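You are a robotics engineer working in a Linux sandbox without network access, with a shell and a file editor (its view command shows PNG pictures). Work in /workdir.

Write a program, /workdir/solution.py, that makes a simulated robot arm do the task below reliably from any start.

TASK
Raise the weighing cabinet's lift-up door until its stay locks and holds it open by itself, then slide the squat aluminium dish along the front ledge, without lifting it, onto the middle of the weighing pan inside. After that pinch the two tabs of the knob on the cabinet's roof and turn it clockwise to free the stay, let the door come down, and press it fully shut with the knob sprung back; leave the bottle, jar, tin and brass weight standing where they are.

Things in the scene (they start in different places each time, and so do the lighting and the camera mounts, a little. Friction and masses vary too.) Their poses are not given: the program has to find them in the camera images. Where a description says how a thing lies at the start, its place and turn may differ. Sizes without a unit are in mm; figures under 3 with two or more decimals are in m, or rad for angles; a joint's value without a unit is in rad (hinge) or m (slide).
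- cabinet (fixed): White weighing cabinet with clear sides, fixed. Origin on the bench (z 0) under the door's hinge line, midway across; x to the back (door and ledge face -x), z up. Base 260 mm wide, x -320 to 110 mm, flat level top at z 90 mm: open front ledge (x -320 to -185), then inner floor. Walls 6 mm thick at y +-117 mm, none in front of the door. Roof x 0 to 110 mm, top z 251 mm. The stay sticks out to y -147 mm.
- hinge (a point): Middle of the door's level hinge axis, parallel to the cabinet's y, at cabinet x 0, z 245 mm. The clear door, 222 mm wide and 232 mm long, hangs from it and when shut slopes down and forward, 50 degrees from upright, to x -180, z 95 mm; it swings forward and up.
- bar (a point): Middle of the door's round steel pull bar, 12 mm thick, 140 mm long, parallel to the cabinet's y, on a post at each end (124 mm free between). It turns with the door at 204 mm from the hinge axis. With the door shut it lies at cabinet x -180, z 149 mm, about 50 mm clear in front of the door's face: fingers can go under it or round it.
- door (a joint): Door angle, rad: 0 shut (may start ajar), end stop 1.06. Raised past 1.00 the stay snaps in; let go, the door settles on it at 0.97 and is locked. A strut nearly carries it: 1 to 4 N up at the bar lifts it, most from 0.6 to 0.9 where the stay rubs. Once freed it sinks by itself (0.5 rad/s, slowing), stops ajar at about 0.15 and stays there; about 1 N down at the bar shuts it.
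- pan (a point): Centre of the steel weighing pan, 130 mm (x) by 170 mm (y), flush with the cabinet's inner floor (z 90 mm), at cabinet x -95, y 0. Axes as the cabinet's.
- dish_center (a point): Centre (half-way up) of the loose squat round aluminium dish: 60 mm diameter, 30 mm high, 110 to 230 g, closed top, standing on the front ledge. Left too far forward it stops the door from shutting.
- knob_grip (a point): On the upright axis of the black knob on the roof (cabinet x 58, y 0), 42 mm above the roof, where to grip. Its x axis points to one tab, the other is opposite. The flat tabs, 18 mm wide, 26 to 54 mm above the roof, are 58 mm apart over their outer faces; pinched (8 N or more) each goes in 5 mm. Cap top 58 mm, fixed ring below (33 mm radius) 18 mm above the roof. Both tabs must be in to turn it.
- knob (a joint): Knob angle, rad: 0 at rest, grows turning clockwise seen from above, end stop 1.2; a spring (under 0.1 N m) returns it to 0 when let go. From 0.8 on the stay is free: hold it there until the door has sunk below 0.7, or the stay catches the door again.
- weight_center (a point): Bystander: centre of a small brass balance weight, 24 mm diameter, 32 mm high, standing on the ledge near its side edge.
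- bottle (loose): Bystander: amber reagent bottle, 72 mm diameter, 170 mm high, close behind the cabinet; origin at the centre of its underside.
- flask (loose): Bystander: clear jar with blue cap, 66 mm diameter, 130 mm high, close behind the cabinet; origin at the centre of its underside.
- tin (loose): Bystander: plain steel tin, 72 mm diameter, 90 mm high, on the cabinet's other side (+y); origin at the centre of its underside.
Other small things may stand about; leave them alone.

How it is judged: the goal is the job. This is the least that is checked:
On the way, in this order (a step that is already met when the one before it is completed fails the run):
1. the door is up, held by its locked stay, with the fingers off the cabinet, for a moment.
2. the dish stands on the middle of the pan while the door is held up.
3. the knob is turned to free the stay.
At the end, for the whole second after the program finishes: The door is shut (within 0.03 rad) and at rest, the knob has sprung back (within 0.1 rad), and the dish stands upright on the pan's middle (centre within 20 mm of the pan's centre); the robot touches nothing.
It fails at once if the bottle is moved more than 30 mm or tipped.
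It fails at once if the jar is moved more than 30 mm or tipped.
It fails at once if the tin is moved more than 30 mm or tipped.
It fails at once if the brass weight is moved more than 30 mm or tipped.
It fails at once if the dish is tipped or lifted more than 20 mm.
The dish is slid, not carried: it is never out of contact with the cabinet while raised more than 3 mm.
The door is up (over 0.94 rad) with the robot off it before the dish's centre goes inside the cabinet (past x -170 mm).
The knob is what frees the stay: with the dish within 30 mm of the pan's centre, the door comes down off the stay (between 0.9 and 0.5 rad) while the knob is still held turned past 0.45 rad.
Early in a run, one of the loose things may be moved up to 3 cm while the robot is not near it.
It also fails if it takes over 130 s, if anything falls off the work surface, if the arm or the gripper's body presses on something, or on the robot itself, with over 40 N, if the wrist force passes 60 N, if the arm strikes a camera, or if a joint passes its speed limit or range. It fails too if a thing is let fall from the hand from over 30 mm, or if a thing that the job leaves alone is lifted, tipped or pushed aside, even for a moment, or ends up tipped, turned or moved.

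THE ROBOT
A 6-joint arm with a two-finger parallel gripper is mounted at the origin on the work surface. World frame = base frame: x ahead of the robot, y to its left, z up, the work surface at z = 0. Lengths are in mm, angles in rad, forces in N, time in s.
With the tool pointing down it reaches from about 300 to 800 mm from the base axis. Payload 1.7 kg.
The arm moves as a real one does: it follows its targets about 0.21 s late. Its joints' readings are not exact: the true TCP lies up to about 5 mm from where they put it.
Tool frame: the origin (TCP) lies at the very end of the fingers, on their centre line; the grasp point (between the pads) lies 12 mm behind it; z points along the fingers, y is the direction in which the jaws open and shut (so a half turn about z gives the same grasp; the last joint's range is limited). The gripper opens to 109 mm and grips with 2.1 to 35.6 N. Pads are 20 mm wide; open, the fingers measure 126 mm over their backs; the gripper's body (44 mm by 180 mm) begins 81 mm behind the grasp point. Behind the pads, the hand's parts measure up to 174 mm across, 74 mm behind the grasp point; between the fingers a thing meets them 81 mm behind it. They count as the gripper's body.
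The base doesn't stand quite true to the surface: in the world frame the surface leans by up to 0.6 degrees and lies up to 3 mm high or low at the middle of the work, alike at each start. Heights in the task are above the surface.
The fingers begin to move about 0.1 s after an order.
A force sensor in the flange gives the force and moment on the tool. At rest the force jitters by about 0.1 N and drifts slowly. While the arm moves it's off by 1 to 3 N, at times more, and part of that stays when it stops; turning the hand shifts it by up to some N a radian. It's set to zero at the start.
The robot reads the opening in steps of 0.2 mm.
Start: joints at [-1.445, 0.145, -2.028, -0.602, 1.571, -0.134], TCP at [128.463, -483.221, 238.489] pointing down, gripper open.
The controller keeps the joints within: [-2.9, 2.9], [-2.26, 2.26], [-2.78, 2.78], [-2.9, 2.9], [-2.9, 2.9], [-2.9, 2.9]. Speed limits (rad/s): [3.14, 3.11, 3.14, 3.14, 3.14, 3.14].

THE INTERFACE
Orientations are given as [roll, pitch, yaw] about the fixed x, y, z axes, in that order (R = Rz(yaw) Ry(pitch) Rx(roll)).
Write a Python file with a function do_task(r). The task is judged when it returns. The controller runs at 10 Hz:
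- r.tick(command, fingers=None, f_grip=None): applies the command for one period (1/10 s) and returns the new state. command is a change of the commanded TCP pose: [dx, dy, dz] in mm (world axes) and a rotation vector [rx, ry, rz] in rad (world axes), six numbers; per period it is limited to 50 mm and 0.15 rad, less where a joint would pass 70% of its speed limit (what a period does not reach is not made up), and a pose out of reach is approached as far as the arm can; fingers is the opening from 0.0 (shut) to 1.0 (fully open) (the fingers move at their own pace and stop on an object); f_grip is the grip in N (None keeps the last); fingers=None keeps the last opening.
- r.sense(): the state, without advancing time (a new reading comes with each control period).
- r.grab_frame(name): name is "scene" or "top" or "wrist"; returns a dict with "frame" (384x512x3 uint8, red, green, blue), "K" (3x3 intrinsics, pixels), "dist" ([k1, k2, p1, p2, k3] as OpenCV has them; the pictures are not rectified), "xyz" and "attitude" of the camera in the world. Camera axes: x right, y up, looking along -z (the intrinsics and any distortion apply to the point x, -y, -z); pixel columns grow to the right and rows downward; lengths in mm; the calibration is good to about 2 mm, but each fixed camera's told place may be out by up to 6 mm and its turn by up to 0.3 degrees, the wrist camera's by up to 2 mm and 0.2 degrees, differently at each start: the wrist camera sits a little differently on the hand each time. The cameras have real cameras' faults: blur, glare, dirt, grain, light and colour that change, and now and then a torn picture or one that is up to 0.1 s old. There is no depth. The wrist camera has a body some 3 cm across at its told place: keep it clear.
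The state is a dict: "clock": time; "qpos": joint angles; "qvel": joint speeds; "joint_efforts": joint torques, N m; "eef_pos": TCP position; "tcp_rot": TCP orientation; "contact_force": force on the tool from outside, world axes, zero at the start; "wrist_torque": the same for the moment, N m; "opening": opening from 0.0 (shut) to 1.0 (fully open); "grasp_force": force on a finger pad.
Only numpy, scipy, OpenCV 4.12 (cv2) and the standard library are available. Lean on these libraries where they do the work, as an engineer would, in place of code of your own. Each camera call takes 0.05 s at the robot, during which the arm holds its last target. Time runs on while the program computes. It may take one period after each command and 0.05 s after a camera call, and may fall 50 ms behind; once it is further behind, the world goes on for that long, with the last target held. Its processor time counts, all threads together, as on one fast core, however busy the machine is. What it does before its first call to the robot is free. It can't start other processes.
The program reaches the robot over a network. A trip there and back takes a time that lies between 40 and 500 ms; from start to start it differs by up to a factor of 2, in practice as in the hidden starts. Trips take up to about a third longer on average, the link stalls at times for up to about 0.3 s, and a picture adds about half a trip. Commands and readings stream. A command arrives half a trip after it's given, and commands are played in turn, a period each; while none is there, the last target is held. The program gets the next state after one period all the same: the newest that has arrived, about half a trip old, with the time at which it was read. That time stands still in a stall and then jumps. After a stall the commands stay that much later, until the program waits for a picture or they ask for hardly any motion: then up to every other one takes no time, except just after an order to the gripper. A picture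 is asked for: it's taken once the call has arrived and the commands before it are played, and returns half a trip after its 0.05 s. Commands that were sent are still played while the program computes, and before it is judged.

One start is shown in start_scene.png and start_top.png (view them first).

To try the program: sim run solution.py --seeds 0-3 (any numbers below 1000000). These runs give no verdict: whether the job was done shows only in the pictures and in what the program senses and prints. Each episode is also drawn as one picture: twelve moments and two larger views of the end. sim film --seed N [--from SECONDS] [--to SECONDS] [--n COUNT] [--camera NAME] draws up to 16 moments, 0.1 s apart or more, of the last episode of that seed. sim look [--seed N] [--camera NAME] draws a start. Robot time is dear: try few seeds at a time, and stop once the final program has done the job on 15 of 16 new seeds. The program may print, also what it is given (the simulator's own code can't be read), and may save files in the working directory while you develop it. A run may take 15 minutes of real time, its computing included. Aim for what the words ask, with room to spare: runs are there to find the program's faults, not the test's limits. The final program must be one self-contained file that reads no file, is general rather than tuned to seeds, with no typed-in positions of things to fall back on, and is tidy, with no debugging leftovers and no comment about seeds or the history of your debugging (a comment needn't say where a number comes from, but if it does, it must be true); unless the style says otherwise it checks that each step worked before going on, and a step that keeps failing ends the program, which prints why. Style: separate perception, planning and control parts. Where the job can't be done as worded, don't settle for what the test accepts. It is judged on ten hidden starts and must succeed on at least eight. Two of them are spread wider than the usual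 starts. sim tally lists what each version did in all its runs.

View /workdir/start_scene.png

View /workdir/start_top.png

```bash
cd /workdir; ls -la; sim --help; nproc; python3 -c "import scipy,numpy,sys;print(scipy.__version__,numpy.__version__,sys.version)"
```

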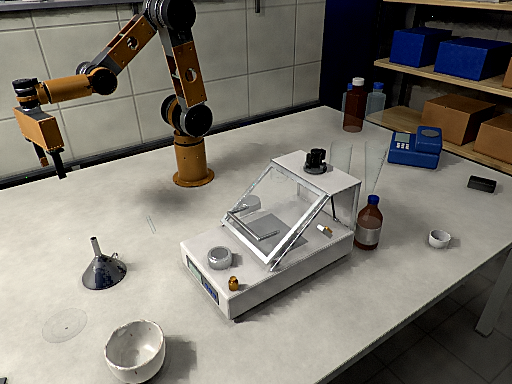

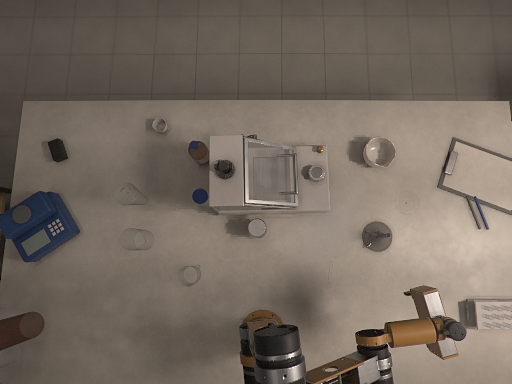

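```text
total 548
drwxr-xr-x  3 agent agent   4096 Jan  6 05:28 .
drwxr-xr-x 23 root  root    4096 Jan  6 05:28 ..
drwxr-xr-x  2 agent agent   4096 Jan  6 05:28 pics
-rw-r--r--  1 agent agent 318269 Jan  1  1970 start_scene.png
-rw-r--r--  1 agent agent 225399 Jan  1  1970 start_top.png
usage: sim [-h] {run,look,film,tally} ...

positional arguments:
  {run,look,film,tally}

options:
  -h, --help            show this help message and exit
4
1.16.1 2.3.5 3.13.15 (main, Aug  5 2026, 12:25:43) [GCC 15.3.0]
```

```bash
cd /workdir; ls pics; sim run --help; sim look --help; sim film --help; sim tally
```

```text
usage: sim run [-h] [--seeds SEEDS] [--film] program

positional arguments:
  program

options:
  -h, --help     show this help message and exit
  --seeds SEEDS
  --film
usage: sim look [-h] [--seed SEED] [--camera CAMERA]

options:
  -h, --help       show this help message and exit
  --seed SEED
  --camera CAMERA
usage: sim film [-h] [--seed SEED] [--from START] [--to STOP] [--n N]
                [--camera CAMERA]

options:
  -h, --help       show this help message and exit
  --seed SEED
  --from START
  --to STOP
  --n N
  --camera CAMERA
no runs yet
```

```bash
cd /workdir; for s in 1 2 3 4 5 6; do sim look --seed $s --camera top; sim look --seed $s --camera scene; done; sim look --seed 1 --camera wrist; ls pics
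```

```text
picture: /workdir/pics/look_1.png
picture: /workdir/pics/look_2.png
picture: /workdir/pics/look_3.png
picture: /workdir/pics/look_4.png
picture: /workdir/pics/look_5.png
picture: /workdir/pics/look_6.png
picture: /workdir/pics/look_7.png
picture: /workdir/pics/look_8.png
picture: /workdir/pics/look_9.png
picture: /workdir/pics/look_10.png
picture: /workdir/pics/look_11.png
picture: /workdir/pics/look_12.png
picture: /workdir/pics/look_13.png
look_1.png
look_10.png
look_11.png
look_12.png
look_13.png
look_2.png
look_3.png
look_4.png
look_5.png
look_6.png
look_7.png
look_8.png
look_9.png
```

```bash
cd /workdir; python3 -c "
import cv2,numpy as np
I=[cv2.imread(f'pics/look_{i}.png') for i in range(1,14)]
print([i.shape for i in I])
cv2.imwrite('a.png',np.vstack([np.hstack(I[0:6:2]),np.hstack(I[6:12:2])]))
cv2.imwrite('b.png',np.vstack([np.hstack(I[1:6:2]),np.hstack(I[7:12:2])]))
"
```

View /workdir/a.png

View /workdir/b.png

View /workdir/pics/look_13.png

```text
[(384, 512, 3), (384, 512, 3), (384, 512, 3), (384, 512, 3), (384, 512, 3), (384, 512, 3), (384, 512, 3), (384, 512, 3), (384, 512, 3), (384, 512, 3), (384, 512, 3), (384, 512, 3), (384, 512, 3)]
```

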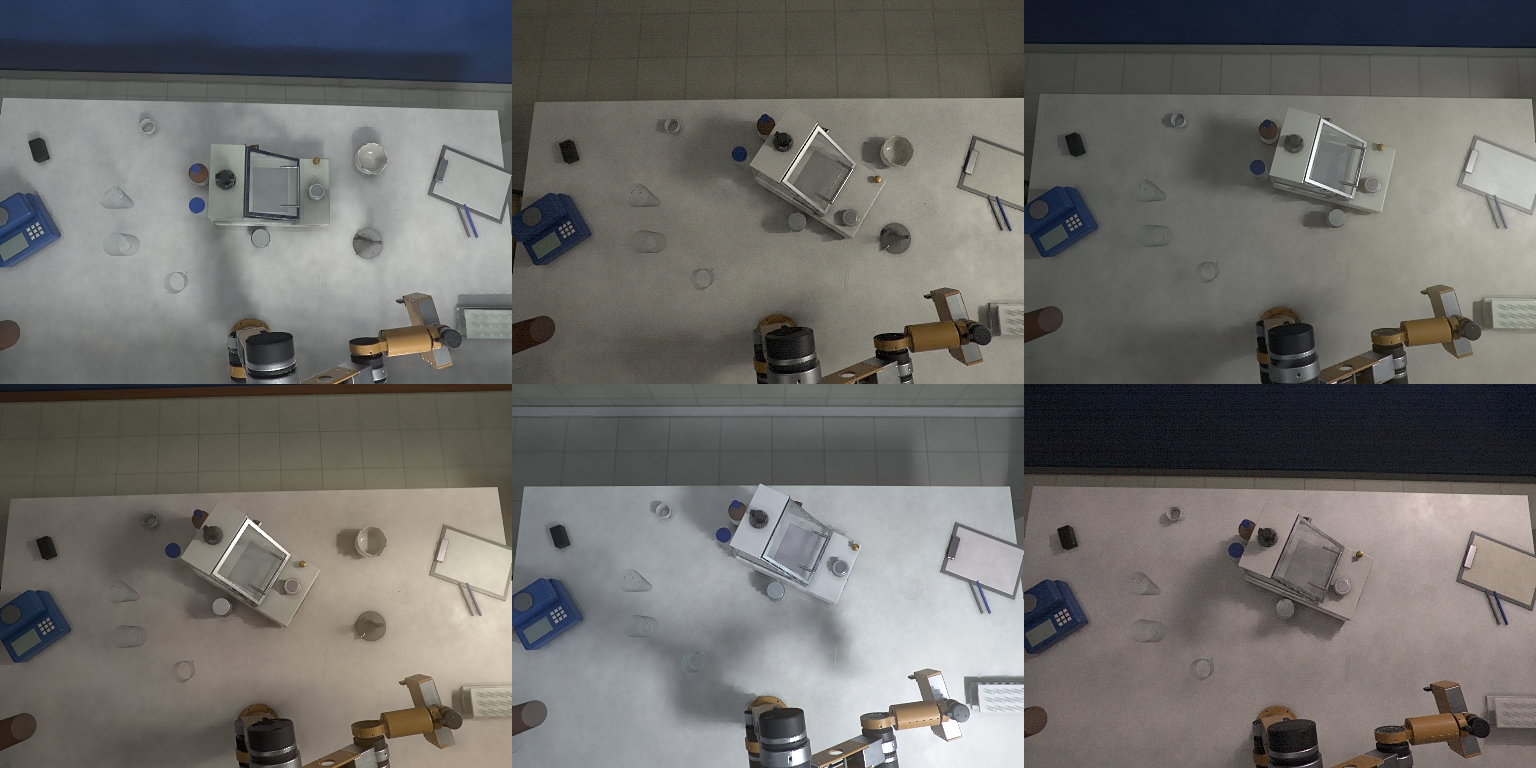

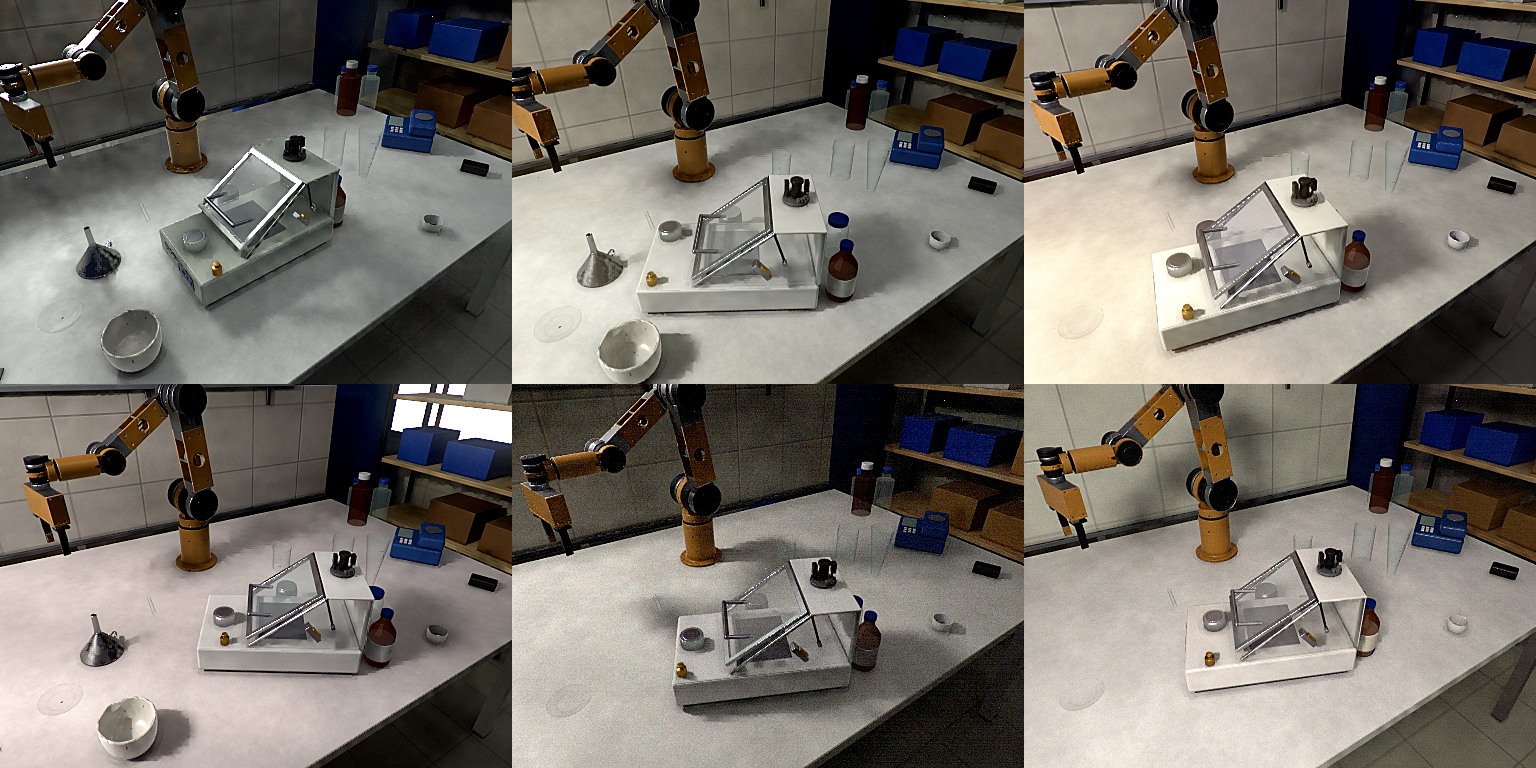

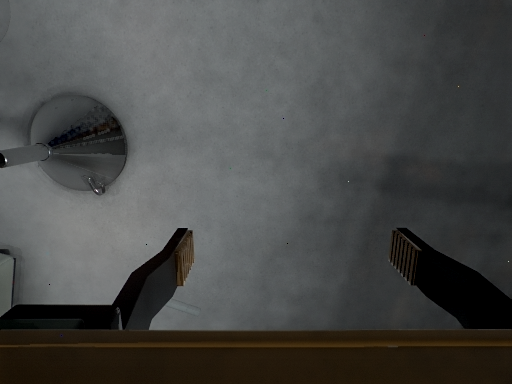

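```bash
mkdir -p /workdir/dev /workdir/data; cd /workdir; cat > dev/ex1.py <<'E'
import numpy as np, pickle, time
from scipy.spatial.transform import Rotation as Rot
def do_task(r):
    log=[];fr=[]
    s=r.sense(); print(s)
    def grab(n):
        f=r.grab_frame(n); f['name']=n; f['state']=r.sense(); fr.append(f); return f
    for n in ('top','scene','wrist'):
        f=grab(n); print(n,{k:v for k,v in f.items() if k not in('frame','state')})
    P=np.array(s['eef_pos'],float); R=Rot.from_euler('xyz',s['tcp_rot'])
    def go(p,Rn,v=20,w=0.07):
        nonlocal P,R
        d=np.array(p)-P; rv=(Rn*R.inv()).as_rotvec()
        n=int(max(np.linalg.norm(d)/v,np.linalg.norm(rv)/w,3)*1.5)
        u=np.diff((1-np.cos(np.linspace(0,np.pi,n+1)))/2)
        for k in u:
            st=r.tick(list(d*k)+list(rv*k)); log.append(st)
        for k in range(8): st=r.tick([0]*6); log.append(st)
        P=np.array(p,float);R=Rn
        print(round(st['clock'],1),np.round(st['eef_pos']-P,1),np.round((Rot.from_euler('xyz',st['tcp_rot'])*R.inv()).as_rotvec(),3),np.round(st['qpos'],2),np.round(st['contact_force'],1))
    R0=R
    rz=lambda a:Rot.from_euler('z',a)
    go([300,-380,420],rz(.3)*R0); grab('wrist')
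    go([450,-150,420],rz(.8)*R0); grab('wrist')
    go([480,0,420],rz(1.3)*R0); grab('wrist');grab('top');grab('scene')
    go([500,-100,400],rz(2.3)*R0); grab('wrist')
    go([500,-100,400],rz(0)*R0); grab('wrist')
    go([480,-200,350],Rot.from_euler('x',.5)*rz(0)*R0); grab('wrist')
    go([480,-250,300],Rot.from_euler('x',.9)*rz(0)*R0); grab('wrist');grab('scene')
    pickle.dump((log,fr),open('data/ex1.pkl','wb'))
E
sim run dev/ex1.py --seeds 0
```

```text
seed 0: ran (25.56 s)
  peaks (forces smoothed over 0.04 s; joint_speed as a share of its limit): {'wrist_N': 0.68, 'joint_speed': 0.28}
  printed:
    {'clock': 0.0, 'qpos': array([-1.4450173 ,  0.1455991 , -2.02907863, -0.60192216,  1.57080267,
           -0.13404912]), 'qvel': array([ 0.00160403, -0.00128007, -0.0035447 , -0.00151592, -0.00299253,
           -0.00035958]), 'joint_efforts': array([-3.53914309e-02, -1.74412916e+01,  1.29357292e+01, -3.19073855e+00,
           -8.23298092e-03,  1.05024039e-02]), 'eef_pos': array([ 128.39899745, -482.77713324,  237.6766007 ]), 'tcp_rot': array([-3.14132452e+00,  1.94082150e-03, -1.31096793e+00]), 'contact_force': array([0., 0., 0.]), 'wrist_torque': array([-2.95309417e-05, -4.15509784e-04,  2.51346190e-04]), 'grasp_force': 0.0, 'opening': 1.0001838573267146}
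    top {'K': array([[345.12      ,   0.        , 263.21733333],
           [  0.        , 344.74666667, 191.98      ],
           [  0.        ,   0.        ,   1.        ]]), 'dist': array([-5.457e-02,  6.415e-02,  2.800e-04, -1.000e-05, -2.073e-02]), 'xyz': array([ 318.48983358,  -13.44948755, 1369.85021909]), 'attitude': array([ 0.17493637, -0.00795594, -1.55988914]), 'name': 'top'}
    scene {'K': array([[369.11466667,   0.        , 255.5       ],
           [  0.        , 369.11466667, 191.5       ],
           [  0.        ,   0.        ,   1.        ]]), 'dist': array([-0.,  0.,  0.,  0.,  0.]), 'xyz': array([1261.24272149, -521.92781838,  758.16730639]), 'attitude': array([ 0.99456569, -0.00352076,  0.98182175]), 'name': 'scene'}
    wrist {'K': array([[315.032,   0.   , 258.732],
           [  0.   , 314.68 , 194.02 ],
           [  0.   ,   0.   ,   1.   ]]), 'dist': array([-5.146e-02,  5.475e-02, -4.000e-05,  1.700e-04, -1.769e-02]), 'xyz': array([ 165.23049645, -544.78973639,  400.15742208]), 'attitude': array([-2.51964336e-01,  1.55603755e-03, -2.88155086e+00]), 'name': 'wrist'}
    3.8 [-0.1 -0.5  0.8] [-0.002 -0.001 -0.   ] [-1.04 -0.04 -1.56  0.05  1.57 -0.03] [-2.4 -0.1 -0.4]
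    7.0 [-0.2 -0.6  0.7] [-0.001 -0.001 -0.   ] [-0.46 -0.07 -1.59  0.05  1.57  0.05] [-4.9 -0.7 -0.3]
    9.2 [-0.  -0.8  0.8] [-0.    -0.002 -0.001] [-0.14 -0.05 -1.57  0.05  1.57 -0.13] [-6.5 -3.4 -0.1]
    13.2 [ 0.1 -0.4  0.8] [ 0.001 -0.001  0.   ] [-0.33  0.03 -1.56 -0.02  1.57 -1.32] [-5.6 -7.9  0.1]
    19.3 [ 0.1 -0.4  0.8] [-0.002 -0.     0.   ] [-0.33  0.03 -1.56 -0.02  1.57  0.98] [-0.2  0.4 -0.2]
    21.4 [ 0.3 -0.2  1.3] [-0.003 -0.001  0.   ] [-0.69  0.23 -1.36  0.31  1.95  0.56] [0.1 0.1 2.8]
    23.4 [ 0.1 -0.1  1.6] [-0.003 -0.001  0.   ] [-0.83  0.58 -0.96  0.77  2.13  0.26] [-0.2 -1.1  4.5]
seed 0 drawn, picture: /workdir/pics/film_1_0.png
1 run
```

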